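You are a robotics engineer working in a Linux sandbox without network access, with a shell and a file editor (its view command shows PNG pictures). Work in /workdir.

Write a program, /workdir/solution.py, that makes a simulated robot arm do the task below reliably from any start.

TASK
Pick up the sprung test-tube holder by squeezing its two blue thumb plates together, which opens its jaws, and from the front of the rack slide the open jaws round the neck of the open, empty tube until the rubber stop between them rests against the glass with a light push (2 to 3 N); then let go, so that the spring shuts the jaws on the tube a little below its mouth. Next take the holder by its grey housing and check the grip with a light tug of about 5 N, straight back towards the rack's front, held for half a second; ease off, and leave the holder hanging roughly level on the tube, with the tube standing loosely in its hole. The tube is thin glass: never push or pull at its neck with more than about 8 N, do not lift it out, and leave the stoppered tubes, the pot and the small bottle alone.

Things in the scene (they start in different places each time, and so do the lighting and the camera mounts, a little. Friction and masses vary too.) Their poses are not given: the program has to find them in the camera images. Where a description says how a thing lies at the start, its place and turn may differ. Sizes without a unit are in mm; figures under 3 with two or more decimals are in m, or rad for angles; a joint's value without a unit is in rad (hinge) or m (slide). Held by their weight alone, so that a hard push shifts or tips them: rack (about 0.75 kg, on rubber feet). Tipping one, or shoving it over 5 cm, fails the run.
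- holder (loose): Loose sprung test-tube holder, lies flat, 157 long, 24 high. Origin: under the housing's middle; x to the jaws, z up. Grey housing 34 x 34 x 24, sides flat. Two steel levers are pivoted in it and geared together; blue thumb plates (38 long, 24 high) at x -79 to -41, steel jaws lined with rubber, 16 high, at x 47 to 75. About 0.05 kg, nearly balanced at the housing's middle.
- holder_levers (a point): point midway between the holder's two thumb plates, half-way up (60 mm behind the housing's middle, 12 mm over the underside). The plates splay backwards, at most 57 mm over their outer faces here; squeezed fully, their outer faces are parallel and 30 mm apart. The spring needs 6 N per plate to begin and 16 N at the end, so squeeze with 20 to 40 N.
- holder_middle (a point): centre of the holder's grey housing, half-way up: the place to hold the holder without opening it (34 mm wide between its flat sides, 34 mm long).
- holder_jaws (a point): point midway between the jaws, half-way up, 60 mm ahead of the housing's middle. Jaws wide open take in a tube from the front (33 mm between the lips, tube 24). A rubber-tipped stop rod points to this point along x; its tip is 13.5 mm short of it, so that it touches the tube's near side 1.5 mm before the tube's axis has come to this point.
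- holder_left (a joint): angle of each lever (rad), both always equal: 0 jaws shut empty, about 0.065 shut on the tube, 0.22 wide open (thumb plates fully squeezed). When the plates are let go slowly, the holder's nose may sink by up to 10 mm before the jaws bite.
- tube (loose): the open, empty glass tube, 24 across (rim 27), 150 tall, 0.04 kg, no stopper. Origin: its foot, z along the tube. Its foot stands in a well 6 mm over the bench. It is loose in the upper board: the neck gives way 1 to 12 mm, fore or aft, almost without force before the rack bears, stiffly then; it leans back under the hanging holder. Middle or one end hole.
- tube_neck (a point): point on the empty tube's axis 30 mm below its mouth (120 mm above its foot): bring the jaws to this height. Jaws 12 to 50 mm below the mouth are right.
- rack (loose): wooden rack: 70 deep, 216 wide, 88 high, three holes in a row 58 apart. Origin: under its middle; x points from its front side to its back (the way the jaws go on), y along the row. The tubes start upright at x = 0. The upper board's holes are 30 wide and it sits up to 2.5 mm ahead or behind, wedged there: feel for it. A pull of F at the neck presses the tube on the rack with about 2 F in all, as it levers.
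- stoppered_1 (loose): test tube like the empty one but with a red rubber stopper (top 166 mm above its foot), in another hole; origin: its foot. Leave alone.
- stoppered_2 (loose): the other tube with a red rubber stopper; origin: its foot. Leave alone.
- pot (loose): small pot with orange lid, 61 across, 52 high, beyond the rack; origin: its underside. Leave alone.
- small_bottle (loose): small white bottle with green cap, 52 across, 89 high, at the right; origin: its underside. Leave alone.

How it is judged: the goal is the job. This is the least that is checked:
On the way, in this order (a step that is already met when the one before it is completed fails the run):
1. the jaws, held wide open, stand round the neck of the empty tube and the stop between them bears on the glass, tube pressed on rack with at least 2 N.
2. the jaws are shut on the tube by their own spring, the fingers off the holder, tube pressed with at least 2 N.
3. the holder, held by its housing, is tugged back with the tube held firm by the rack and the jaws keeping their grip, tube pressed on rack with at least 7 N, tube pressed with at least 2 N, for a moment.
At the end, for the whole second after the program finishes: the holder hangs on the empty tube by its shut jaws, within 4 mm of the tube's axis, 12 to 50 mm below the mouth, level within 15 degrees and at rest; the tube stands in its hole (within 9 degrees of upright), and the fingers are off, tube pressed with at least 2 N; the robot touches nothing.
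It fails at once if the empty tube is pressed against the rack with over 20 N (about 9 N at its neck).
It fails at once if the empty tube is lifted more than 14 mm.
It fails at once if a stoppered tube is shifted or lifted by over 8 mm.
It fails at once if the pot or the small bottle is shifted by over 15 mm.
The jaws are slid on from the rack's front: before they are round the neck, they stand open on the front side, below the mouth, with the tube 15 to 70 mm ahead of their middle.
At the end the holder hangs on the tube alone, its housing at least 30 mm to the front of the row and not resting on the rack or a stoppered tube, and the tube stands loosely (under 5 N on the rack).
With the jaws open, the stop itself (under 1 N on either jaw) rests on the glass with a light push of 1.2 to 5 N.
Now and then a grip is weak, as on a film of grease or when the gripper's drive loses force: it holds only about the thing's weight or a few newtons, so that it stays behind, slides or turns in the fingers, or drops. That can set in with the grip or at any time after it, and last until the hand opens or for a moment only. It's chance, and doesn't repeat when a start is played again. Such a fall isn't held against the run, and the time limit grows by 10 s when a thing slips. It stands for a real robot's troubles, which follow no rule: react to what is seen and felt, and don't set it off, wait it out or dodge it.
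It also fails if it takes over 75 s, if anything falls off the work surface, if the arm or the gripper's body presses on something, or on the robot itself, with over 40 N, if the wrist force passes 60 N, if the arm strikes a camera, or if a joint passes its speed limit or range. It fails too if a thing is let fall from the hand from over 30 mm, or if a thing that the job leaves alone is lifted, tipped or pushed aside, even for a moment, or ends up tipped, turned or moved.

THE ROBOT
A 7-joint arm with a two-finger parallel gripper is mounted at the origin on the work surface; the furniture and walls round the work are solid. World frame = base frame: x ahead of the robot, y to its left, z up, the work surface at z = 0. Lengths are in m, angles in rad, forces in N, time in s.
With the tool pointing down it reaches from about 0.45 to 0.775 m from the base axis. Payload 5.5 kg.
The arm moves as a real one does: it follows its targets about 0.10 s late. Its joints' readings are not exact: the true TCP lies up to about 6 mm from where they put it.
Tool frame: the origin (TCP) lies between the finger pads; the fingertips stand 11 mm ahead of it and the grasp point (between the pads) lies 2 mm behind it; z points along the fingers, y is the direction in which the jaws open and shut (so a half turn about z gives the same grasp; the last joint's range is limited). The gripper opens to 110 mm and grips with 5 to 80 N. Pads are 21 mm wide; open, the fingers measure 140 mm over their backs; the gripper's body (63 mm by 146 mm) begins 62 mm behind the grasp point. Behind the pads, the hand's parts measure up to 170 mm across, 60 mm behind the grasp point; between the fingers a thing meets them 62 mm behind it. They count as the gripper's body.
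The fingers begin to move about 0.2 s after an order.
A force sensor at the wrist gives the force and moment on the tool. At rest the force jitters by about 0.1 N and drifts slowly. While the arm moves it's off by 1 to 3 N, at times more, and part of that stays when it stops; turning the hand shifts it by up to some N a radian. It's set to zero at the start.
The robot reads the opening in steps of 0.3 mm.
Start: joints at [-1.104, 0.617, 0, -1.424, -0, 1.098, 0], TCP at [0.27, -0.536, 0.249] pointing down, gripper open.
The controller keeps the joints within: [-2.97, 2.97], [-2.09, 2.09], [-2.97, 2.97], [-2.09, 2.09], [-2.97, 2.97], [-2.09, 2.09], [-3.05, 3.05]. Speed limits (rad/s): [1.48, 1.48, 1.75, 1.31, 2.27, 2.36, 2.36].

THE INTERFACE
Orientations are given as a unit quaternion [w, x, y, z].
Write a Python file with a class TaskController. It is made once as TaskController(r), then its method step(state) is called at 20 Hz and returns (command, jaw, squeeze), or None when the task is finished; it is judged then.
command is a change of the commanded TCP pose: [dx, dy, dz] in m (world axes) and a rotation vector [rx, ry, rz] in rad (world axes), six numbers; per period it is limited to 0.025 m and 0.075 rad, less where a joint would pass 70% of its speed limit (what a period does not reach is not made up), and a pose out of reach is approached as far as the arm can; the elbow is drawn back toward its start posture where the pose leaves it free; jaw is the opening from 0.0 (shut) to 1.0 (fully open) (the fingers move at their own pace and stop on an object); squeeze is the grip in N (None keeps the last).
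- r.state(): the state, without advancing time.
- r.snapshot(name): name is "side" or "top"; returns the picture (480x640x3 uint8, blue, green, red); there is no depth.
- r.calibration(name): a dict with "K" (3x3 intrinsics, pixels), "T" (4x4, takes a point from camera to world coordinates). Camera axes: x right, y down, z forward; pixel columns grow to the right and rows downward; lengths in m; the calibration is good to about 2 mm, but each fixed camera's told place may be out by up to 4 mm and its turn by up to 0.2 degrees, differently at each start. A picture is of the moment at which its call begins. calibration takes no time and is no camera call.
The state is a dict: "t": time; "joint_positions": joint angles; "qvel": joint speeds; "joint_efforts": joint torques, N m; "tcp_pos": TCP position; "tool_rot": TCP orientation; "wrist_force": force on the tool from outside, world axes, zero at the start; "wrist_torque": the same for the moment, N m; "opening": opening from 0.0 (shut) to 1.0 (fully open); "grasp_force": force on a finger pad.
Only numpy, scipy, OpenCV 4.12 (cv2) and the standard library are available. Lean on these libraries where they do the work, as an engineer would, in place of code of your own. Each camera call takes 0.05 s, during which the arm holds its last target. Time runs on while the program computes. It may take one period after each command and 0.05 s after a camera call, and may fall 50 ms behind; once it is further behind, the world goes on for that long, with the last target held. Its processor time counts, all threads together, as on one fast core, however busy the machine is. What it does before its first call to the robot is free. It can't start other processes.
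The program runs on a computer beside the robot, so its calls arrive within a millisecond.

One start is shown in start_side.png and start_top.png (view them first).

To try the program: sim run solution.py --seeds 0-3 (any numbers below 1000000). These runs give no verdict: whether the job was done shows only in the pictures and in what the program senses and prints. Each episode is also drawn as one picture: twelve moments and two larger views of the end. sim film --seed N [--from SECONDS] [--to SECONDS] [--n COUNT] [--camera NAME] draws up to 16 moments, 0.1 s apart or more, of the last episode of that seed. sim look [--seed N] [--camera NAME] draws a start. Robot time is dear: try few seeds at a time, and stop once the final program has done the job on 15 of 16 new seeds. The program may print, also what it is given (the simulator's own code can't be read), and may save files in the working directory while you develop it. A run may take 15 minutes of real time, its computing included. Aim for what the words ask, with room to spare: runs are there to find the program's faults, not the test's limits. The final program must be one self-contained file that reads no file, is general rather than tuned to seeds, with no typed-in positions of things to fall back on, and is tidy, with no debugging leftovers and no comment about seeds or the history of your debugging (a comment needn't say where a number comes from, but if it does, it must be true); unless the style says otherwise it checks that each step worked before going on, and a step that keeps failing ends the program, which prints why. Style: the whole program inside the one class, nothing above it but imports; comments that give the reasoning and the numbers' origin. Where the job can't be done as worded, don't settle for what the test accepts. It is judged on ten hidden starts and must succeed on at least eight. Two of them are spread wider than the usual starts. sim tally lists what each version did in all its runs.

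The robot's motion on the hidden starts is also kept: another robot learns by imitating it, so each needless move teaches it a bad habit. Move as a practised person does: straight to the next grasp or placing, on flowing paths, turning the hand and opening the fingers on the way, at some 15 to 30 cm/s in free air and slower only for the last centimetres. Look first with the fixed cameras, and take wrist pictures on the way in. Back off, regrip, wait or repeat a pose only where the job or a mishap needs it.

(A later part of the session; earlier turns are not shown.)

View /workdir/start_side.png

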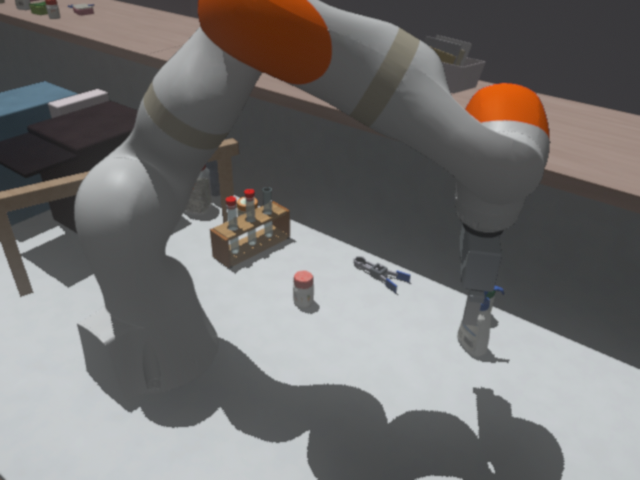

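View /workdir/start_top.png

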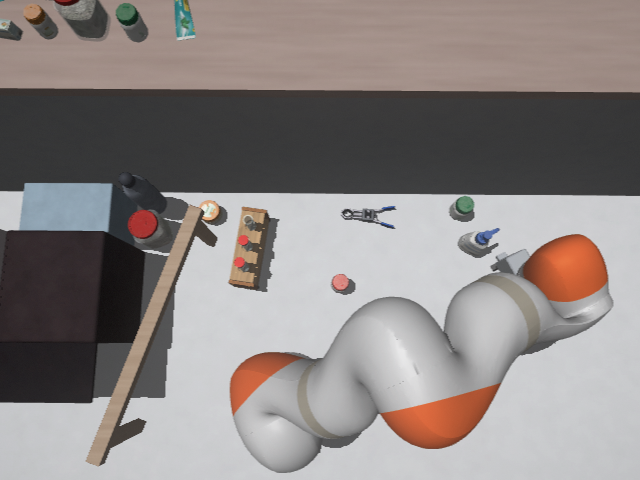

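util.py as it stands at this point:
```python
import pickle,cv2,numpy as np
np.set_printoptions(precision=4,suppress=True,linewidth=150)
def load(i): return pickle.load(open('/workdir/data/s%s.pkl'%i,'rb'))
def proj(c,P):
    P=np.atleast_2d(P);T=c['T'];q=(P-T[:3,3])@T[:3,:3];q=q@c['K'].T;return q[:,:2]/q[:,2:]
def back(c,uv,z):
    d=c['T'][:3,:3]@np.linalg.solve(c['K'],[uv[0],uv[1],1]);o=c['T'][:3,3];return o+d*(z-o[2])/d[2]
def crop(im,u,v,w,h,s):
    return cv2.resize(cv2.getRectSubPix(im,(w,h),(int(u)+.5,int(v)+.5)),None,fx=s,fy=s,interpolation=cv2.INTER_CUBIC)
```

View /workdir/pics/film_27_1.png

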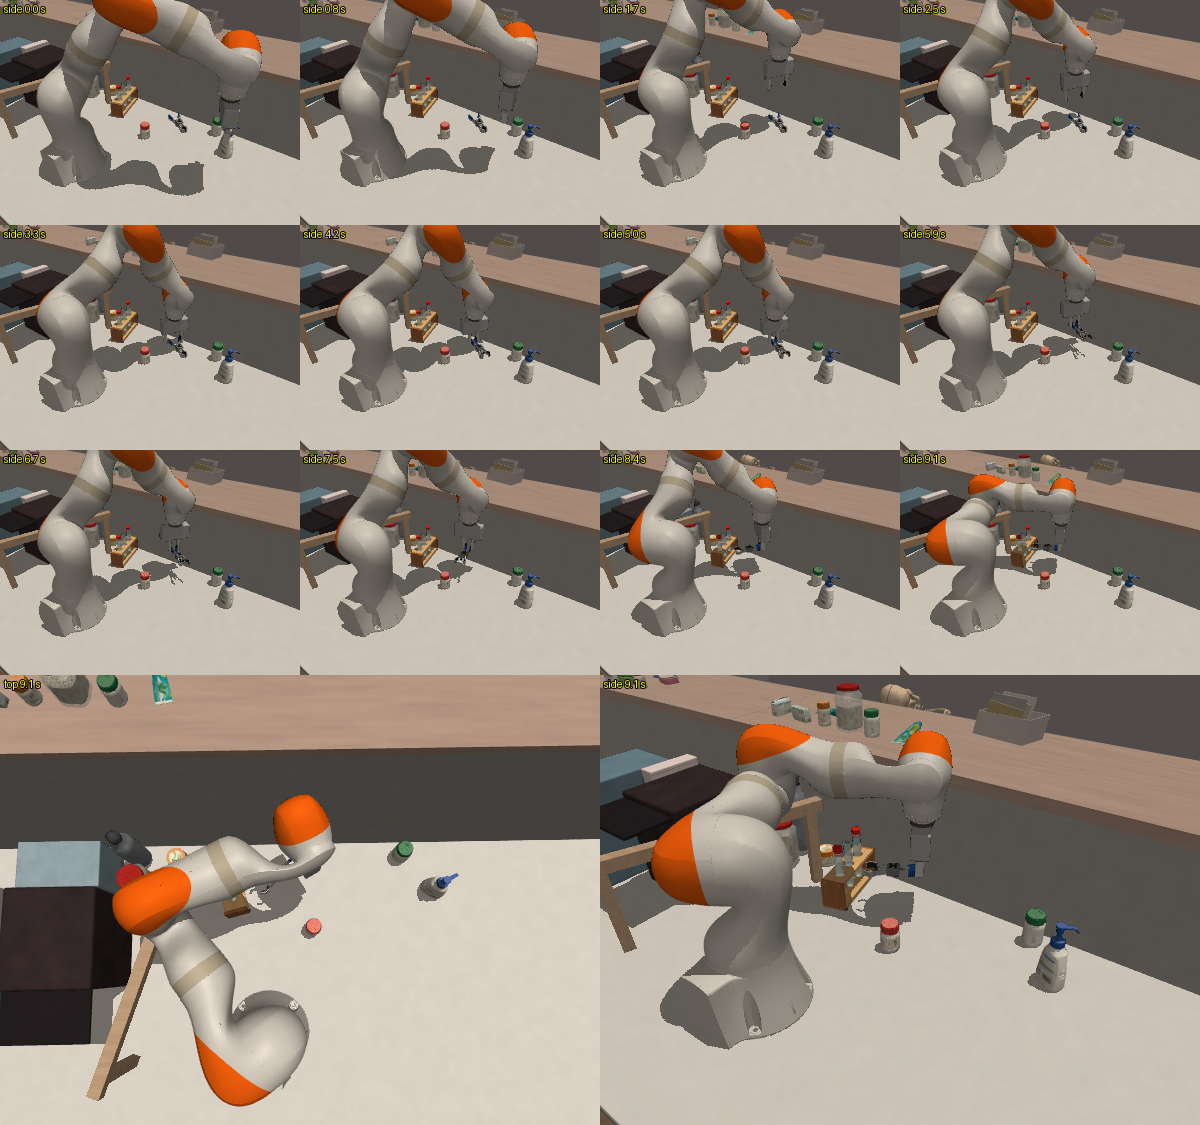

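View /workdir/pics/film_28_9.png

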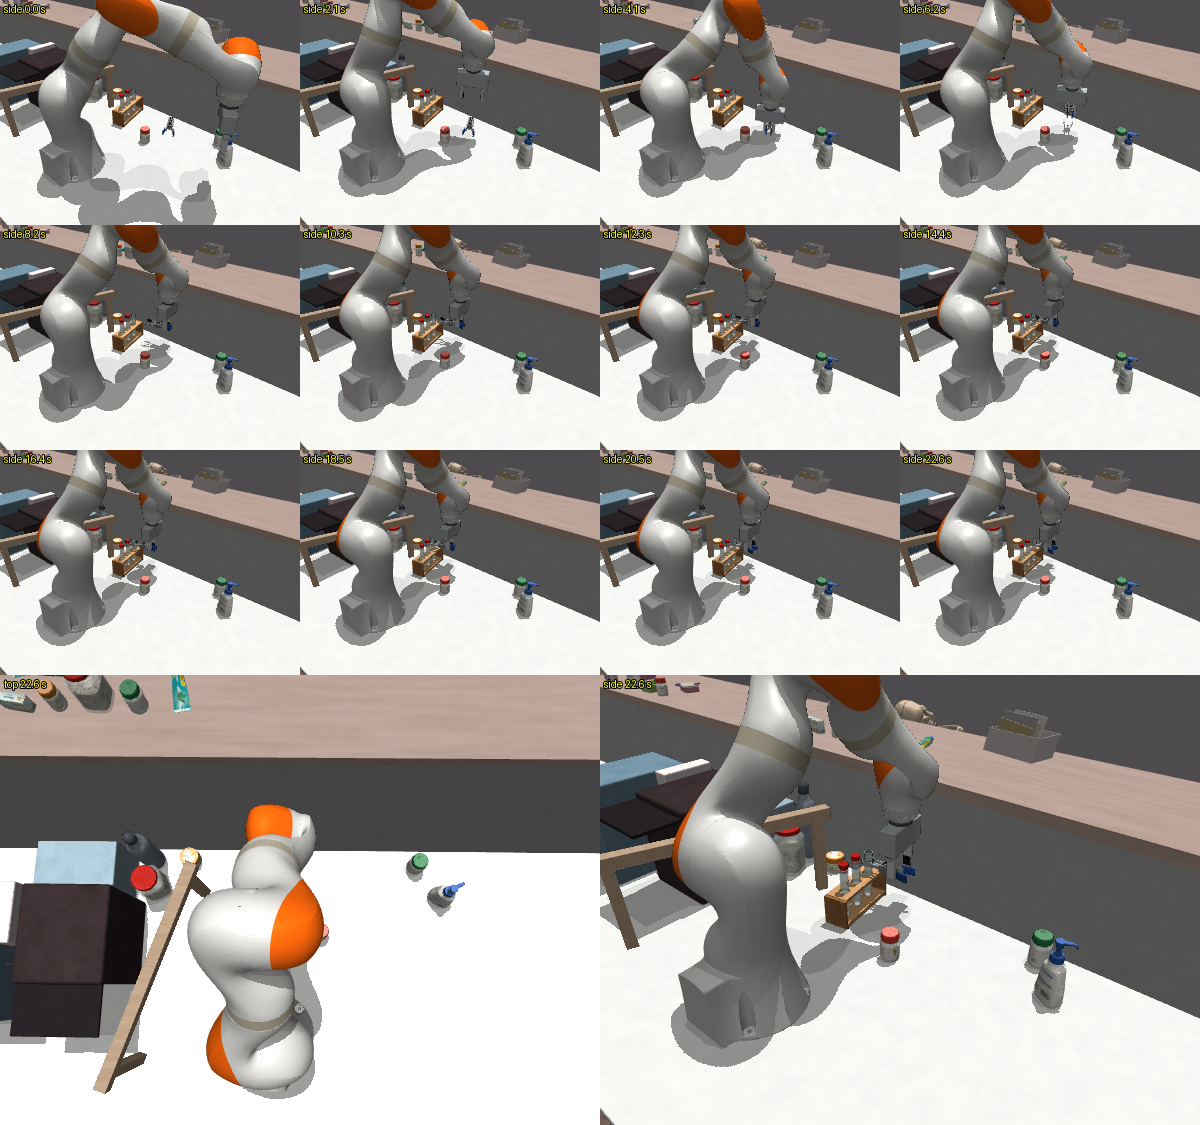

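```bash
cd /workdir; python3 - <<'E'
from util import *
from scipy.spatial.transform import Rotation as Rot
log,pics,cal,info=pickle.load(open('data/r9.pkl','rb'));print(info)
fx=info['fx'];fy=np.array([-fx[1],fx[0],0]);B=np.array([fx,fy,[0,0,1]])
for i,(tag,st,p,q) in enumerate(log):
    if i%3==0 or tag in('hold','open','close'):
        print(tag,'%.2f'%st['t'],(B@(st['tcp_pos']-info['tube'])*1e3).round(2),((st['tcp_pos']-p)*1e3).round(1),(B@st['wrist_force']).round(2),(B@st['wrist_torque']).round(3),'%.1f %.1f'%(st['opening']*110,st['grasp_force']),st['joint_positions'][[2,3,6]].round(2))
ims=[];im2=[]
for tag,st,t,s in pics[1:]:
    c=st['tcp_pos']+.05*(fx if st['t']>7 else info['x']);u=proj(cal['side'],c)[0];ims.append(crop(s,*u,100,80,4))
    u=proj(cal['top'],c)[0];im2.append(crop(t,*u,100,80,4))
cv2.imwrite('pics/z.png',np.vstack([np.hstack(ims[:4]),np.hstack(ims[4:]),np.hstack(im2[:4]),np.hstack(im2[4:])]))
E
```

View /workdir/pics/z.png

```text
{'tube': array([0.4876, 0.0842, 0.126 ]), 'fx': array([-0.1481,  0.989 ,  0.    ]), 'g': array([ 0.4412, -0.1981,  0.018 ]), 'x': array([0.9079, 0.4191, 0.    ]), 'k': 0}
go 0.00 [-580.96  306.96  122.51] [-0.3 -0.6  0.1] [0. 0. 0.] [ 0.003 -0.002 -0.   ] 110.1 0.0 [ 0.   -1.42  0.  ]
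go 0.25 [-579.63  306.07  122.36] [-4.1 -8.   0.7] [-0.77  1.09  0.24] [0.049 0.059 0.001] 110.1 0.0 [-0.   -1.43  0.01]
go 0.40 [-570.98  299.91  121.49] [ -8.4 -16.5   1.5] [-0.98  1.22 -0.19] [0.035 0.056 0.01 ] 89.2 0.0 [-0.01 -1.45  0.07]
go 0.55 [-554.19  287.9   119.84] [-11.9 -23.5   2.1] [-1.14 -0.01  1.16] [ 0.028  0.047 -0.   ] 82.7 0.0 [-0.02 -1.49  0.17]
go 0.70 [-530.74  271.13  117.53] [-14.5 -28.9   2.6] [-0.18  0.9   2.26] [0.018 0.022 0.003] 82.4 0.0 [-0.05 -1.55  0.33]
go 0.85 [-502.18  250.75  114.72] [-16.3 -32.6   2.9] [ 0.22 -0.44  0.91] [0.022 0.02  0.007] 82.4 0.0 [-0.07 -1.61  0.52]
go 1.00 [-470.07  227.87  111.55] [-17.4 -34.8   3.2] [-1.25  0.11 -1.98] [-0.003  0.003  0.005] 82.4 0.0 [-0.09 -1.67  0.75]
go 1.15 [-435.98  203.62  108.18] [-17.6 -35.4   3.2] [-2.28 -0.5  -0.62] [-0.011  0.003  0.002] 82.4 0.0 [-0.11 -1.72  0.99]
go 1.30 [-401.6   179.19  104.78] [-17.2 -34.6   3.1] [ 0.61 -0.67 -1.74] [-0.009 -0.003  0.001] 82.4 0.0 [-0.14 -1.76  1.23]
go 1.45 [-368.25  155.53  101.48] [-15.9 -32.    2.9] [0.18 1.2  0.03] [-0.021 -0.025  0.012] 82.4 0.0 [-0.16 -1.79  1.48]
go 1.60 [-337.57  133.79   98.45] [-13.8 -27.8   2.5] [-2.46  0.73  0.2 ] [-0.035 -0.031  0.008] 82.4 0.0 [-0.17 -1.81  1.71]
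go 1.75 [-311.16  115.07   95.86] [-10.9 -22.    2. ] [-2.03  0.5  -1.17] [-0.045 -0.041  0.016] 82.4 0.0 [-0.18 -1.82  1.91]
go 1.90 [-290.54  100.54   93.8 ] [ -7.3 -14.5   1.3] [-0.05  0.31  0.16] [-0.052 -0.05   0.018] 82.4 0.0 [-0.19 -1.83  2.06]
go 2.05 [-277.3    91.2    92.49] [-2.7 -5.5  0.5] [ 0.47  0.58 -0.08] [-0.064 -0.066  0.019] 82.4 0.0 [-0.19 -1.83  2.16]
go 2.20 [-272.84   88.     91.44] [-0.2 -0.6  8. ] [-0.1   1.2   1.22] [-0.023 -0.015  0.025] 82.4 0.0 [-0.18 -1.83  2.2 ]
go 2.35 [-272.56   87.71   81.36] [ 0.  -0.3 20.6] [-1.19  1.14  1.76] [-0.02   0.002  0.027] 82.4 0.0 [-0.17 -1.84  2.2 ]
go 2.50 [-272.61   87.6    58.29] [ 0.1 -0.3 29.6] [-1.6   1.42  2.04] [-0.008  0.001  0.026] 82.4 0.0 [-0.16 -1.85  2.2 ]
go 2.65 [-272.62   87.58   26.09] [ 0.1 -0.3 34.1] [-0.51  0.41  1.62] [-0.012 -0.001  0.019] 82.4 0.0 [-0.15 -1.87  2.19]
go 2.80 [-272.63   87.57  -10.45] [ 0.2 -0.3 34.3] [-1.14  0.02  1.47] [-0.01   0.004  0.028] 82.4 0.0 [-0.13 -1.88  2.19]
go 2.95 [-272.58   87.67  -46.73] [ 0.  -0.3 30. ] [-0.65  0.16  1.21] [-0.009 -0.002  0.025] 82.4 0.0 [-0.11 -1.88  2.18]
go 3.10 [-272.52   87.79  -78.  ] [-0.1 -0.2 21.4] [-0.59  3.08 -0.88] [-0.013  0.     0.021] 82.4 0.0 [-0.1  -1.88  2.18]
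go 3.25 [-272.45   87.92  -99.59] [-0.2 -0.2  8.4] [-0.74  1.35 -1.92] [-0.006  0.005  0.022] 82.4 0.0 [-0.09 -1.87  2.17]
go 3.40 [-272.41   87.95 -107.46] [-0.3 -0.1  0.5] [-1.1   1.77 -0.98] [-0.012 -0.001  0.029] 82.4 0.0 [-0.08 -1.87  2.18]
go 3.55 [-272.48   87.83 -107.98] [-0.1 -0.2  0. ] [-1.01  1.65 -0.34] [-0.017  0.006  0.028] 82.4 0.0 [-0.08 -1.87  2.18]
close 3.60 [-272.49   87.82 -107.99] [-0.1 -0.2  0. ] [-0.75  1.59 -0.09] [-0.008  0.004  0.025] 82.4 0.0 [-0.08 -1.87  2.18]
close 3.75 [-272.49   87.81 -107.99] [-0.1 -0.2  0. ] [-0.79  1.73 -0.13] [-0.012  0.002  0.028] 82.4 0.0 [-0.08 -1.87  2.18]
close 3.80 [-272.49   87.81 -107.99] [-0.1 -0.2  0. ] [-0.78  1.63 -0.24] [-0.007  0.002  0.023] 82.4 0.0 [-0.07 -1.87  2.18]
close 3.85 [-272.49   87.81 -107.99] [-0.1 -0.2  0. ] [-0.88  1.64 -0.25] [-0.011  0.     0.03 ] 82.4 0.0 [-0.07 -1.87  2.19]
close 3.90 [-272.49   87.81 -107.99] [-0.1 -0.2  0. ] [-0.76  1.63 -0.36] [-0.008  0.002  0.027] 82.4 0.0 [-0.07 -1.87  2.19]
close 3.95 [-272.49   87.81 -107.99] [-0.1 -0.2  0. ] [-0.81  1.68 -0.32] [-0.016  0.003  0.035] 73.5 0.0 [-0.07 -1.87  2.19]
close 4.00 [-272.49   87.81 -107.99] [-0.1 -0.2  0. ] [-1.21  1.7  -0.22] [0.016 0.135 0.029] 56.6 0.5 [-0.07 -1.87  2.19]
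close 4.05 [-272.5    87.81 -107.98] [-0.1 -0.2  0. ] [-0.83  1.7  -0.14] [-0.006  0.019  0.03 ] 37.2 13.6 [-0.07 -1.87  2.19]
close 4.10 [-272.5    87.8  -107.98] [-0.1 -0.2  0. ] [-0.88  1.56  0.07] [-0.017  0.016  0.024] 29.5 29.5 [-0.07 -1.87  2.19]
close 4.15 [-272.5    87.8  -107.98] [-0.1 -0.2  0. ] [-0.63  1.62  0.3 ] [-0.004  0.019  0.029] 29.5 29.5 [-0.07 -1.87  2.19]
close 4.20 [-272.5    87.81 -107.98] [-0.1 -0.2  0. ] [-0.77  1.66 -0.1 ] [-0.016  0.012  0.028] 29.5 29.5 [-0.07 -1.87  2.2 ]
close 4.25 [-272.5    87.81 -107.98] [-0.1 -0.2  0. ] [-0.81  1.75  0.11] [-0.009 -0.003  0.023] 29.5 29.5 [-0.07 -1.87  2.2 ]
close 4.30 [-272.49   87.81 -107.98] [-0.1 -0.2  0. ] [-0.71  1.72  0.19] [-0.01   0.005  0.029] 29.5 29.5 [-0.06 -1.87  2.2 ]
close 4.35 [-272.5    87.81 -107.98] [-0.1 -0.2  0. ] [-0.74  1.52  0.06] [-0.013  0.007  0.032] 29.5 29.5 [-0.06 -1.87  2.2 ]
close 4.40 [-272.49   87.81 -107.98] [-0.1 -0.2  0. ] [-0.54  1.72 -0.16] [-0.013 -0.003  0.026] 29.5 29.5 [-0.06 -1.87  2.2 ]
close 4.45 [-272.5    87.81 -107.98] [-0.1 -0.2  0. ] [-0.75  1.67  0.14] [-0.007 -0.001  0.032] 29.5 29.5 [-0.06 -1.87  2.2 ]
close 4.50 [-272.49   87.81 -107.98] [-0.1 -0.2  0. ] [-0.83  1.78  0.15] [-0.007  0.004  0.029] 29.5 29.5 [-0.06 -1.87  2.2 ]
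close 4.55 [-272.49   87.8  -107.98] [-0.1 -0.2  0. ] [-0.56  1.58  0.28] [-0.005  0.003  0.032] 29.5 29.5 [-0.06 -1.87  2.2 ]
close 4.60 [-272.5    87.81 -107.98] [-0.1 -0.2  0. ] [-0.66  1.77 -0.09] [-0.01  -0.005  0.035] 29.5 29.5 [-0.06 -1.87  2.2 ]
close 4.65 [-272.49   87.81 -107.98] [-0.1 -0.2  0. ] [-0.66  1.61  0.13] [-0.008 -0.004  0.027] 29.5 29.5 [-0.06 -1.87  2.21]
close 4.70 [-272.49   87.81 -107.98] [-0.1 -0.2  0. ] [-0.7   1.65 -0.09] [-0.008 -0.008  0.028] 29.5 29.5 [-0.06 -1.87  2.21]
close 4.75 [-272.49   87.81 -107.98] [-0.1 -0.2  0. ] [-0.51  1.6  -0.  ] [-0.006 -0.005  0.034] 29.5 29.6 [-0.06 -1.87  2.21]
close 4.80 [-272.49   87.81 -107.98] [-0.1 -0.2  0. ] [-0.72  1.66  0.18] [-0.002 -0.012  0.032] 29.5 29.6 [-0.06 -1.87  2.21]
close 4.85 [-272.49   87.81 -107.98] [-0.1 -0.2  0. ] [-0.64  1.69  0.03] [-0.004 -0.006  0.025] 29.5 29.5 [-0.06 -1.87  2.21]
close 4.90 [-272.49   87.81 -107.98] [-0.1 -0.2  0. ] [-0.66  1.69 -0.09] [-0.008 -0.006  0.025] 29.5 29.6 [-0.06 -1.87  2.21]
close 4.95 [-272.49   87.81 -107.99] [-0.1 -0.2  0. ] [-0.63  1.78  0.14] [-0.007 -0.012  0.029] 29.5 29.6 [-0.05 -1.87  2.21]
close 5.00 [-272.49   87.81 -107.98] [-0.1 -0.2  0. ] [-0.61  1.51 -0.19] [-0.002 -0.015  0.026] 29.5 29.6 [-0.05 -1.87  2.21]
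close 5.05 [-272.49   87.81 -107.98] [-0.1 -0.2  0. ] [-0.57  1.71 -0.01] [-0.005 -0.006  0.033] 29.5 29.6 [-0.05 -1.87  2.21]
close 5.10 [-272.49   87.81 -107.98] [-0.1 -0.2  0. ] [-0.49  1.63 -0.05] [-0.002 -0.011  0.029] 29.5 29.6 [-0.05 -1.87  2.21]
close 5.15 [-272.48   87.81 -107.99] [-0.1 -0.2  0. ] [-0.63  1.79  0.09] [-0.006 -0.011  0.029] 29.5 29.6 [-0.05 -1.87  2.21]
lift 5.40 [-272.44   87.87 -107.26] [-0.2 -0.2 -9.4] [-1.04  1.16 -2.3 ] [0.015 0.012 0.021] 29.5 29.5 [-0.05 -1.87  2.22]
lift 5.55 [-272.35   87.99  -95.69] [ -0.3  -0.1 -22.5] [-0.47  0.87 -1.47] [0.028 0.012 0.033] 29.5 29.5 [-0.05 -1.87  2.22]
lift 5.70 [-272.49   87.79  -70.87] [ -0.1  -0.2 -28.1] [-3.56  2.2  -1.78] [0.002 0.024 0.028] 29.5 29.5 [-0.05 -1.88  2.23]
lift 5.85 [-272.55   87.71  -40.88] [  0.   -0.2 -25.7] [ 0.84  0.97 -2.05] [0.005 0.016 0.03 ] 29.5 29.5 [-0.06 -1.88  2.23]
lift 6.00 [-272.58   87.65  -14.36] [  0.1  -0.3 -15.1] [-0.86  0.73  0.84] [0.009 0.013 0.028] 29.5 29.5 [-0.06 -1.88  2.24]
lift 6.15 [-272.59   87.63    0.06] [ 0.1 -0.3 -1.9] [-0.89  1.58  0.64] [0.004 0.017 0.025] 29.5 29.5 [-0.06 -1.88  2.24]
lift 6.30 [-272.52   87.78    1.95] [-0.1 -0.2 -0. ] [-0.84  1.61 -0.88] [0.006 0.014 0.027] 29.5 29.5 [-0.06 -1.88  2.24]
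carry 6.55 [-272.47   87.81    2.  ] [-1. -1. -0.] [-0.74  1.68 -0.87] [0.016 0.024 0.027] 29.5 29.5 [-0.06 -1.88  2.24]
carry 6.70 [-271.48   86.41    2.05] [-4.  -3.9 -0.2] [-1.32  1.52 -1.18] [0.036 0.034 0.019] 29.5 29.5 [-0.05 -1.87  2.23]
carry 6.85 [-267.95   81.44    2.21] [-6.6 -6.4 -0.3] [-1.01  1.81 -0.89] [0.034 0.036 0.018] 29.5 29.5 [-0.03 -1.87  2.18]
carry 7.00 [-262.22   73.37    2.48] [-8.5 -8.3 -0.3] [-0.49  3.3  -0.05] [0.024 0.032 0.014] 29.5 29.5 [ 0.   -1.85  2.11]
carry 7.15 [-254.88   63.04    2.83] [-9.7 -9.5 -0.4] [-2.65  0.89 -1.38] [0.02  0.024 0.016] 29.5 29.5 [ 0.04 -1.84  2.01]
carry 7.30 [-246.56   51.33    3.22] [-10.2  -9.9  -0.4] [-1.94  1.58 -1.13] [0.011 0.025 0.012] 29.5 29.5 [ 0.08 -1.82  1.89]
carry 7.45 [-237.86   39.08    3.64] [-10.   -9.7  -0.4] [-1.06  1.36  0.83] [0.005 0.019 0.016] 29.5 29.5 [ 0.12 -1.8   1.76]
carry 7.60 [-229.41   27.19    4.05] [-9.1 -8.8 -0.4] [ 0.37  1.9  -1.16] [-0.004  0.02   0.01 ] 29.5 29.5 [ 0.16 -1.78  1.64]
carry 7.75 [-221.78   16.5     4.43] [-7.4 -7.2 -0.3] [ 0.    1.08 -0.59] [-0.014  0.019  0.006] 29.5 29.5 [ 0.19 -1.75  1.52]
carry 7.90 [-215.7     7.91    4.72] [-5.1 -5.  -0.2] [ 0.28 -0.19 -1.48] [-0.023  0.011  0.004] 29.5 29.5 [ 0.21 -1.74  1.43]
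carry 8.05 [-211.68    2.27    4.92] [-2.  -2.  -0.1] [-0.1  -0.99 -1.16] [-0.035 -0.002  0.012] 29.5 29.5 [ 0.22 -1.73  1.36]
carry 8.20 [-210.27    0.28    4.99] [-0.2 -0.3 -0. ] [-0.57  0.11 -0.86] [-0.021  0.027 -0.007] 29.5 29.5 [ 0.21 -1.72  1.34]
carry 8.35 [-210.18    0.15    5.  ] [-0.1 -0.2 -0. ] [-0.47  0.81 -0.63] [-0.004  0.027 -0.006] 29.5 29.5 [ 0.2  -1.72  1.33]
carry 8.60 [-209.69    0.15    4.99] [ 0.8 -6.7 -0. ] [-1.28  0.81 -0.61] [-0.     0.099 -0.003] 29.5 29.5 [ 0.19 -1.72  1.32]
carry 8.75 [-201.81    0.17    4.98] [  1.9 -14.2  -0. ] [-1.1   0.98 -0.41] [ 0.004  0.085 -0.   ] 29.5 29.5 [ 0.18 -1.73  1.33]
carry 8.90 [-186.54    0.12    4.99] [  2.  -14.4  -0. ] [ 0.09 -1.8  -1.04] [-0.002  0.017 -0.   ] 29.5 29.5 [ 0.17 -1.75  1.35]
carry 9.05 [-171.84    0.1     5.  ] [ 0.9 -6.8  0. ] [-0.03  0.6  -1.91] [-0.002 -0.042 -0.002] 29.5 29.5 [ 0.17 -1.76  1.37]
rest 9.20 [-165.56    0.11    5.01] [-0.  -0.6  0. ] [ 0.14  0.4  -0.58] [ 0.002 -0.006  0.   ] 29.5 29.5 [ 0.16 -1.77  1.38]
rest 9.35 [-165.18    0.14    5.  ] [-0.1 -0.2  0. ] [-0.38  0.31 -0.61] [-0.005  0.029  0.01 ] 29.5 29.5 [ 0.15 -1.77  1.37]
rest 9.50 [-165.18    0.15    5.  ] [-0.1 -0.2 -0. ] [-0.63  0.49 -0.61] [0.    0.023 0.003] 29.5 29.5 [ 0.14 -1.77  1.37]
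rest 9.65 [-165.18    0.15    5.  ] [-0.1 -0.2 -0. ] [-0.55  0.26 -0.77] [-0.002  0.027  0.003] 29.5 29.5 [ 0.14 -1.77  1.36]
rest 9.80 [-165.18    0.14    5.  ] [-0.1 -0.2  0. ] [-0.59  0.24 -0.45] [-0.008  0.035 -0.002] 29.5 29.5 [ 0.13 -1.77  1.36]
rest 9.95 [-165.18    0.15    5.  ] [-0.1 -0.2 -0. ] [-0.57  0.27 -0.55] [0.004 0.03  0.001] 29.5 29.5 [ 0.12 -1.77  1.35]
fast 10.10 [-165.18    0.15    5.  ] [-0.1 -0.4 -0. ] [-0.54  0.35 -0.39] [-0.004  0.029  0.002] 29.5 29.5 [ 0.12 -1.77  1.35]
fast 10.35 [-164.78    0.15    5.  ] [ 0.2 -2.4 -0. ] [-1.08  0.41 -0.66] [-0.     0.046  0.005] 29.5 29.5 [ 0.11 -1.77  1.35]
fast 10.50 [-162.22    0.15    5.  ] [ 0.5 -4.2 -0. ] [-0.74  0.66 -0.87] [-0.007  0.039 -0.004] 29.5 29.5 [ 0.1  -1.77  1.35]
fast 10.65 [-157.74    0.14    5.  ] [ 0.6 -5.2 -0. ] [-0.94  0.17 -2.02] [-0.005  0.033  0.   ] 29.5 29.5 [ 0.1  -1.78  1.35]
fast 10.80 [-152.31    0.14    5.  ] [ 0.6 -5.2 -0. ] [-0.63  0.39 -1.05] [-0.008  0.028  0.006] 29.5 29.5 [ 0.1  -1.78  1.36]
fast 10.95 [-146.94    0.14    5.  ] [ 0.5 -4.3 -0. ] [-1.05 -0.05 -0.45] [-0.001  0.016  0.   ] 29.5 29.5 [ 0.09 -1.79  1.37]
fast 11.10 [-142.66    0.14    5.  ] [ 0.2 -2.5  0. ] [ 0.35  0.32 -0.21] [-0.003  0.016  0.01 ] 29.5 29.5 [ 0.09 -1.79  1.37]
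slow 11.25 [-140.45    0.14    5.  ] [-0.1 -0.5  0. ] [-0.45  0.07 -0.94] [0.002 0.019 0.006] 29.5 29.5 [ 0.08 -1.79  1.37]
slow 11.40 [-140.18    0.14    5.  ] [-0.1 -0.2 -0. ] [-0.65  0.44 -0.66] [0.003 0.027 0.001] 29.5 29.5 [ 0.08 -1.79  1.37]
slow 11.55 [-140.18    0.15    5.  ] [-0.1 -0.2 -0. ] [-0.64  0.4  -0.49] [-0.006  0.032  0.002] 29.5 29.5 [ 0.07 -1.79  1.37]
slow 11.70 [-140.17    0.14    5.  ] [-0.1 -0.4 -0. ] [-0.7   0.44 -0.64] [0.002 0.029 0.003] 29.5 29.5 [ 0.07 -1.79  1.36]
slow 11.95 [-139.86    0.15    5.  ] [-0.  -0.9 -0. ] [-0.74  0.25 -0.74] [-0.001  0.029  0.01 ] 29.5 29.5 [ 0.07 -1.79  1.36]
slow 12.10 [-139.13    0.15    5.  ] [-0.  -0.9 -0. ] [-0.52  0.52 -0.62] [-0.007  0.028  0.001] 29.5 29.5 [ 0.06 -1.79  1.36]
slow 12.25 [-138.38    0.14    5.  ] [-0.  -0.9  0. ] [-0.89  0.31 -0.85] [-0.007  0.032  0.004] 29.5 29.5 [ 0.06 -1.79  1.36]
slow 12.40 [-137.63    0.14    5.  ] [-0.  -0.9  0. ] [-0.47  0.29 -0.56] [0.001 0.029 0.005] 29.5 29.5 [ 0.06 -1.79  1.36]
slow 12.55 [-136.88    0.14    5.  ] [-0.  -0.9 -0. ] [-0.95  0.45 -0.44] [-0.01   0.032  0.007] 29.5 29.5 [ 0.05 -1.79  1.36]
slow 12.70 [-136.13    0.15    5.  ] [-0.  -0.9 -0. ] [-0.79  0.27 -0.67] [-0.001  0.025  0.004] 29.5 29.5 [ 0.05 -1.79  1.36]
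slow 12.85 [-135.38    0.14    5.  ] [-0.  -0.9  0. ] [-0.77  0.49 -0.62] [-0.004  0.031  0.003] 29.5 29.5 [ 0.05 -1.79  1.36]
slow 13.00 [-134.63    0.15    5.  ] [-0.  -0.9 -0. ] [-0.77  0.41 -0.51] [-0.004  0.025  0.   ] 29.5 29.5 [ 0.05 -1.79  1.36]
slow 13.15 [-133.88    0.14    5.  ] [-0.  -0.9  0. ] [-0.81  0.73 -0.5 ] [-0.002  0.028  0.01 ] 29.5 29.5 [ 0.04 -1.8   1.36]
slow 13.30 [-133.13    0.15    5.  ] [-0.  -0.9 -0. ] [-0.99  0.48 -0.58] [-0.005  0.022  0.001] 29.5 29.5 [ 0.04 -1.8   1.36]
slow 13.45 [-132.38    0.14    5.  ] [-0.  -0.9  0. ] [-0.7   0.51 -0.81] [-0.007  0.028 -0.001] 29.5 29.5 [ 0.04 -1.8   1.36]
slow 13.60 [-131.63    0.15    5.  ] [-0.  -0.9 -0. ] [-0.61  0.42 -0.8 ] [-0.007  0.023 -0.001] 29.5 29.5 [ 0.04 -1.8   1.36]
slow 13.75 [-130.88    0.15    5.  ] [-0.  -0.9  0. ] [-0.71  0.21 -0.94] [-0.005  0.019  0.004] 29.5 29.5 [ 0.04 -1.8   1.36]
slow 13.90 [-130.13    0.15    5.  ] [-0.  -0.9 -0. ] [-1.07  0.37 -0.97] [-0.004  0.022  0.003] 29.5 29.5 [ 0.03 -1.8   1.36]
slow 14.05 [-129.38    0.15    5.  ] [-0.  -0.9  0. ] [-0.66  0.36 -0.84] [-0.009  0.018  0.002] 29.5 29.5 [ 0.03 -1.8   1.36]
slow 14.20 [-128.63    0.15    5.  ] [-0.  -0.9 -0. ] [-0.8   0.52 -0.73] [-0.006  0.026 -0.001] 29.5 29.5 [ 0.03 -1.8   1.36]
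slow 14.35 [-127.88    0.15    5.  ] [-0.  -0.9 -0. ] [-0.63  0.09 -0.99] [0.002 0.022 0.006] 29.5 29.5 [ 0.03 -1.8   1.36]
slow 14.50 [-127.13    0.15    5.  ] [-0.  -0.9 -0. ] [-1.03  0.17 -1.23] [-0.006  0.023  0.006] 29.5 29.5 [ 0.03 -1.8   1.36]
slow 14.65 [-126.37    0.15    5.  ] [-0.  -0.9 -0. ] [-0.85  0.3  -0.72] [-0.004  0.032  0.013] 29.5 29.5 [ 0.03 -1.8   1.36]
slow 14.80 [-125.63    0.14    5.  ] [-0.  -0.9  0. ] [-0.83  0.35 -0.75] [-0.009  0.019  0.008] 29.5 29.5 [ 0.03 -1.8   1.36]
slow 14.95 [-124.88    0.15    5.  ] [-0.  -0.9 -0. ] [-0.67  0.12 -0.63] [-0.006  0.029  0.003] 29.5 29.5 [ 0.02 -1.8   1.36]
slow 15.10 [-124.13    0.15    5.  ] [-0.  -0.9 -0. ] [-0.22  0.28 -0.86] [-0.002  0.032  0.006] 29.5 29.5 [ 0.02 -1.8   1.36]
slow 15.25 [-123.38    0.15    5.  ] [-0.  -0.9 -0. ] [-0.63  0.2  -0.76] [-0.001  0.029  0.003] 29.5 29.5 [ 0.02 -1.8   1.36]
slow 15.40 [-122.63    0.15    5.  ] [-0.  -0.9 -0. ] [-0.6   0.34 -0.83] [-0.006  0.023  0.001] 29.5 29.5 [ 0.02 -1.8   1.36]
slow 15.55 [-121.88    0.15    5.  ] [-0.  -0.9  0. ] [-0.49  0.42 -0.8 ] [-0.003  0.029  0.006] 29.5 29.5 [ 0.02 -1.8   1.36]
slow 15.70 [-121.13    0.15    5.  ] [-0.  -0.9 -0. ] [-0.69  0.42 -0.79] [-0.003  0.029  0.005] 29.5 29.5 [ 0.02 -1.8   1.36]
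slow 15.85 [-120.38    0.15    5.  ] [-0.  -0.9 -0. ] [-0.63  0.34 -0.35] [-0.008  0.031  0.006] 29.5 29.5 [ 0.02 -1.81  1.37]
slow 16.00 [-119.63    0.15    5.  ] [-0.  -0.9  0. ] [-0.4   0.29 -0.45] [-0.006  0.039  0.001] 29.5 29.5 [ 0.02 -1.81  1.37]
slow 16.15 [-118.88    0.15    5.  ] [-0.  -0.9 -0. ] [-0.53  0.44 -0.69] [-0.004  0.03   0.006] 29.5 29.5 [ 0.02 -1.81  1.37]
slow 16.30 [-118.13    0.15    5.  ] [-0.  -0.9 -0. ] [-0.26  0.46 -0.76] [-0.006  0.031  0.004] 29.5 29.5 [ 0.02 -1.81  1.37]
slow 16.45 [-117.38    0.15    5.  ] [-0.  -0.9  0. ] [-0.14  0.26 -0.72] [-0.002  0.024  0.   ] 29.5 29.5 [ 0.02 -1.81  1.37]
slow 16.60 [-116.63    0.15    5.  ] [-0.  -0.9 -0. ] [-0.62  0.23 -0.87] [-0.011  0.025  0.001] 29.5 29.5 [ 0.01 -1.81  1.37]
slow 16.75 [-115.88    0.15    5.  ] [-0.  -0.9 -0. ] [-0.55  0.63 -0.92] [-0.007  0.024 -0.003] 29.5 29.5 [ 0.01 -1.81  1.37]
slow 16.90 [-115.13    0.15    5.  ] [-0.  -0.9 -0. ] [-0.79  0.46 -0.81] [-0.008  0.027 -0.001] 29.5 29.5 [ 0.01 -1.81  1.37]
slow 17.05 [-114.38    0.15    5.  ] [-0.  -0.9  0. ] [-0.73  0.66 -0.83] [-0.004  0.026 -0.002] 29.5 29.5 [ 0.01 -1.81  1.37]
slow 17.20 [-113.63    0.15    5.  ] [-0.  -0.9 -0. ] [-0.74  0.5  -0.7 ] [-0.012  0.03   0.005] 29.5 29.5 [ 0.01 -1.81  1.37]
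slow 17.35 [-112.88    0.15    5.  ] [-0.  -0.9 -0. ] [-1.19  0.73 -0.96] [-0.004  0.034  0.004] 29.5 29.5 [ 0.01 -1.81  1.37]
slow 17.50 [-112.13    0.15    5.  ] [-0.  -0.9 -0. ] [-0.99  0.28 -0.59] [-0.011  0.034  0.001] 29.5 29.5 [ 0.01 -1.81  1.38]
slow 17.65 [-111.38    0.15    5.  ] [-0.  -0.9 -0. ] [-0.86  0.41 -0.4 ] [-0.003  0.031  0.001] 29.5 29.5 [ 0.01 -1.81  1.38]
slow 17.80 [-110.64    0.15    5.  ] [-0.  -0.9 -0. ] [-0.57  0.36 -0.54] [-0.003  0.037 -0.003] 29.5 29.5 [ 0.01 -1.81  1.38]
slow 17.95 [-109.89    0.15    5.  ] [-0.  -0.9 -0. ] [-0.56  0.18 -0.46] [-0.005  0.036  0.006] 29.5 29.5 [ 0.01 -1.81  1.38]
slow 18.10 [-109.13    0.15    5.  ] [-0.  -0.9 -0. ] [-0.63  0.73 -0.63] [-0.004  0.038  0.001] 29.5 29.5 [ 0.01 -1.81  1.38]
slow 18.25 [-108.38    0.15    5.  ] [-0.  -0.9  0. ] [-0.61  0.39 -0.3 ] [-0.004  0.027  0.001] 29.5 29.5 [ 0.01 -1.81  1.38]
slow 18.40 [-107.65    0.15    5.  ] [-0.  -0.9  0. ] [-0.84  0.28 -0.46] [ 0.003  0.067 -0.002] 29.5 29.5 [ 0.01 -1.81  1.38]
slow 18.55 [-106.98    0.14    5.01] [ 0. -1.  0.] [-2.67  0.34 -0.39] [-0.015  0.442  0.012] 29.5 29.5 [ 0.01 -1.81  1.38]
hold 18.60 [-106.77    0.13    5.02] [-0.  -0.8  0. ] [-2.98  0.06 -0.34] [-0.019  0.508  0.007] 29.5 29.5 [ 0.01 -1.81  1.38]
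hold 18.65 [-106.55    0.13    5.02] [-0.  -0.6  0. ] [-3.03  0.42 -0.35] [-0.017  0.492  0.009] 29.5 29.5 [ 0.01 -1.81  1.38]
hold 18.70 [-106.41    0.13    5.02] [-0.1 -0.4  0. ] [-2.97  0.15 -0.42] [-0.021  0.479  0.006] 29.5 29.5 [ 0.01 -1.81  1.39]
hold 18.75 [-106.36    0.13    5.02] [-0.1 -0.4  0. ] [-2.96  0.12 -0.39] [-0.018  0.495  0.015] 29.5 29.5 [ 0.01 -1.81  1.39]
hold 18.80 [-106.35    0.13    5.02] [-0.1 -0.4  0. ] [-3.12  0.21 -0.29] [-0.015  0.504  0.006] 29.5 29.5 [ 0.01 -1.81  1.39]
hold 18.85 [-106.35    0.13    5.02] [-0.1 -0.4  0. ] [-3.03  0.24 -0.26] [-0.018  0.503  0.013] 29.5 29.5 [ 0.01 -1.81  1.38]
hold 18.90 [-106.35    0.13    5.02] [-0.1 -0.4  0. ] [-2.88  0.26 -0.25] [-0.018  0.498  0.011] 29.5 29.5 [ 0.01 -1.81  1.38]
hold 18.95 [-106.35    0.13    5.02] [-0.1 -0.4  0. ] [-3.01  0.21 -0.21] [-0.015  0.496  0.007] 29.5 29.5 [ 0.01 -1.81  1.38]
hold 19.00 [-106.35    0.13    5.03] [-0.1 -0.4  0. ] [-3.01  0.23 -0.31] [-0.017  0.5    0.016] 29.5 29.5 [ 0.01 -1.81  1.38]
hold 19.05 [-106.35    0.13    5.02] [-0.1 -0.4  0. ] [-2.98  0.5  -0.21] [-0.02   0.504  0.006] 29.5 29.5 [ 0.01 -1.81  1.38]
hold 19.10 [-106.35    0.13    5.02] [-0.1 -0.4  0. ] [-3.25  0.49 -0.26] [-0.019  0.502  0.009] 29.5 29.5 [ 0.01 -1.81  1.38]
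hold 19.15 [-106.34    0.13    5.02] [-0.1 -0.4  0. ] [-2.95  0.3  -0.19] [-0.015  0.501  0.013] 29.5 29.5 [ 0.01 -1.81  1.38]
hold 19.20 [-106.35    0.13    5.03] [-0.1 -0.4  0. ] [-2.94  0.3  -0.21] [-0.017  0.502  0.012] 29.5 29.5 [ 0.01 -1.81  1.38]
hold 19.25 [-106.34    0.13    5.02] [-0.1 -0.4  0. ] [-3.33  0.32 -0.5 ] [-0.019  0.498  0.012] 29.5 29.5 [ 0.01 -1.81  1.38]
hold 19.30 [-106.35    0.13    5.03] [-0.1 -0.4  0. ] [-3.1   0.23 -0.23] [-0.014  0.504  0.015] 29.5 29.5 [ 0.01 -1.81  1.38]
hold 19.35 [-106.35    0.13    5.02] [-0.1 -0.4  0. ] [-3.06  0.4  -0.32] [-0.016  0.497  0.015] 29.5 29.5 [ 0.01 -1.81  1.38]
hold 19.40 [-106.35    0.13    5.03] [-0.1 -0.4  0. ] [-3.13  0.24 -0.29] [-0.019  0.501  0.009] 29.5 29.5 [ 0.01 -1.81  1.38]
hold 19.45 [-106.35    0.13    5.02] [-0.1 -0.4  0. ] [-2.98  0.23 -0.19] [-0.016  0.502  0.01 ] 29.5 29.5 [ 0.01 -1.81  1.38]
hold 19.50 [-106.35    0.13    5.02] [-0.1 -0.4  0. ] [-3.2   0.28 -0.01] [-0.014  0.501  0.01 ] 29.5 29.5 [ 0.01 -1.81  1.38]
hold 19.55 [-106.34    0.13    5.02] [-0.1 -0.4  0. ] [-2.96  0.27 -0.44] [-0.018  0.495  0.011] 29.5 29.5 [ 0.01 -1.81  1.38]
open 19.60 [-106.35    0.13    5.03] [-0.1 -0.4  0. ] [-3.01  0.2  -0.36] [-0.016  0.507  0.01 ] 29.5 29.5 [ 0.01 -1.81  1.38]
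open 19.75 [-106.35    0.13    5.02] [-0.1 -0.4  0. ] [-2.99  0.25 -0.12] [-0.014  0.501  0.007] 29.5 29.5 [ 0.01 -1.81  1.38]
open 19.80 [-106.35    0.13    5.03] [-0.1 -0.4  0. ] [-3.02  0.27 -0.11] [-0.014  0.503  0.012] 29.5 29.5 [ 0.01 -1.81  1.38]
open 19.85 [-106.35    0.13    5.02] [-0.1 -0.4  0. ] [-3.1   0.33 -0.25] [-0.015  0.497  0.019] 29.5 29.5 [ 0.01 -1.81  1.38]
open 19.90 [-106.35    0.13    5.02] [-0.1 -0.4  0. ] [-3.15  0.2  -0.44] [-0.012  0.498  0.016] 29.5 29.5 [ 0.01 -1.81  1.38]
open 19.95 [-106.34    0.12    5.03] [-0.1 -0.4  0. ] [-2.92  0.63 -0.19] [0.065 0.408 0.034] 38.8 11.7 [ 0.01 -1.81  1.38]
open 20.00 [-106.27    0.16    5.01] [-0.1 -0.3  0. ] [-0.28  0.39 -0.23] [ 0.006 -0.011  0.003] 55.4 0.0 [ 0.01 -1.81  1.38]
open 20.05 [-106.2     0.14    5.01] [-0.1 -0.2  0. ] [-0.3   0.23 -0.36] [-0.003 -0.005  0.006] 69.2 0.0 [ 0.01 -1.81  1.38]
open 20.10 [-106.18    0.14    5.01] [-0.1 -0.2  0. ] [-0.53  0.49 -0.25] [-0.     0.003  0.006] 74.4 0.0 [ 0.01 -1.81  1.38]
open 20.15 [-106.18    0.14    5.01] [-0.1 -0.2  0. ] [-0.46  0.36 -0.41] [-0.007  0.005  0.002] 76.0 0.0 [ 0.01 -1.81  1.38]
open 20.20 [-106.18    0.14    5.01] [-0.1 -0.2  0. ] [-0.53  0.25 -0.15] [-0.011  0.003  0.01 ] 76.6 0.0 [ 0.   -1.81  1.38]
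open 20.25 [-106.18    0.14    5.01] [-0.1 -0.2  0. ] [-0.64  0.47 -0.12] [-0.007 -0.004  0.005] 76.9 0.0 [ 0.   -1.81  1.38]
open 20.30 [-106.18    0.14    5.01] [-0.1 -0.2  0. ] [-0.52  0.38 -0.33] [-0.004  0.003  0.004] 76.9 0.0 [ 0.   -1.81  1.38]
open 20.35 [-106.18    0.14    5.02] [-0.1 -0.2  0. ] [-0.67  0.21 -0.09] [-0.004  0.006 -0.005] 76.9 0.0 [ 0.   -1.81  1.38]
open 20.40 [-106.18    0.14    5.01] [-0.1 -0.2  0. ] [-0.49  0.47 -0.05] [-0.008 -0.003  0.003] 76.9 0.0 [ 0.   -1.81  1.38]
open 20.45 [-106.18    0.14    5.01] [-0.1 -0.2  0. ] [-0.35  0.31 -0.07] [ 0.001  0.008 -0.006] 76.9 0.0 [ 0.   -1.81  1.38]
open 20.50 [-106.18    0.14    5.01] [-0.1 -0.2  0. ] [-0.58  0.36 -0.21] [-0.004 -0.001 -0.005] 76.9 0.0 [ 0.   -1.81  1.38]
open 20.55 [-106.19    0.14    5.01] [-0.1 -0.2  0. ] [-0.54  0.51 -0.17] [-0.003 -0.001 -0.001] 76.9 0.0 [ 0.   -1.81  1.38]
open 20.60 [-106.18    0.14    5.02] [-0.1 -0.2  0. ] [-0.53  0.39 -0.32] [ 0.002  0.005 -0.002] 76.9 0.0 [ 0.   -1.81  1.38]
open 20.65 [-106.18    0.14    5.01] [-0.1 -0.2  0. ] [-0.51  0.29 -0.28] [-0.005 -0.001 -0.003] 76.9 0.0 [ 0.   -1.81  1.38]
open 20.70 [-106.18    0.14    5.01] [-0.1 -0.2  0. ] [-0.55  0.27 -0.19] [-0.009  0.     0.005] 76.9 0.0 [ 0.   -1.81  1.38]
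open 20.75 [-106.18    0.14    5.01] [-0.1 -0.2  0. ] [-0.58  0.25 -0.25] [-0.01  -0.002  0.002] 76.9 0.0 [ 0.   -1.81  1.38]
open 20.80 [-106.18    0.14    5.01] [-0.1 -0.2  0. ] [-0.45  0.31 -0.3 ] [-0.01   0.001  0.005] 76.9 0.0 [ 0.   -1.81  1.38]
open 20.85 [-106.18    0.14    5.01] [-0.1 -0.2  0. ] [-0.44  0.36 -0.15] [-0.003  0.004  0.003] 76.9 0.0 [ 0.   -1.81  1.38]
open 20.90 [-106.18    0.14    5.01] [-0.1 -0.2  0. ] [-0.57  0.38 -0.19] [-0.005 -0.003  0.006] 76.9 0.0 [ 0.   -1.81  1.38]
open 20.95 [-106.18    0.14    5.01] [-0.1 -0.2  0. ] [-0.5   0.32 -0.12] [-0.001  0.002  0.002] 76.9 0.0 [ 0.   -1.81  1.38]
open 21.00 [-106.18    0.14    5.01] [-0.1 -0.2  0. ] [-0.39  0.3  -0.22] [-0.001 -0.    -0.   ] 76.9 0.0 [ 0.   -1.81  1.38]
open 21.05 [-106.18    0.14    5.01] [-0.1 -0.2  0. ] [-0.47  0.36 -0.07] [-0.01  -0.004 -0.001] 76.9 0.0 [ 0.   -1.81  1.38]
open 21.10 [-106.18    0.14    5.01] [-0.1 -0.2  0. ] [-0.48  0.31 -0.24] [-0.001  0.002  0.005] 76.9 0.0 [ 0.   -1.81  1.38]
open 21.15 [-106.18    0.14    5.01] [-0.1 -0.2  0. ] [-0.4   0.36 -0.19] [-0.005  0.     0.008] 76.9 0.0 [ 0.   -1.81  1.38]
```

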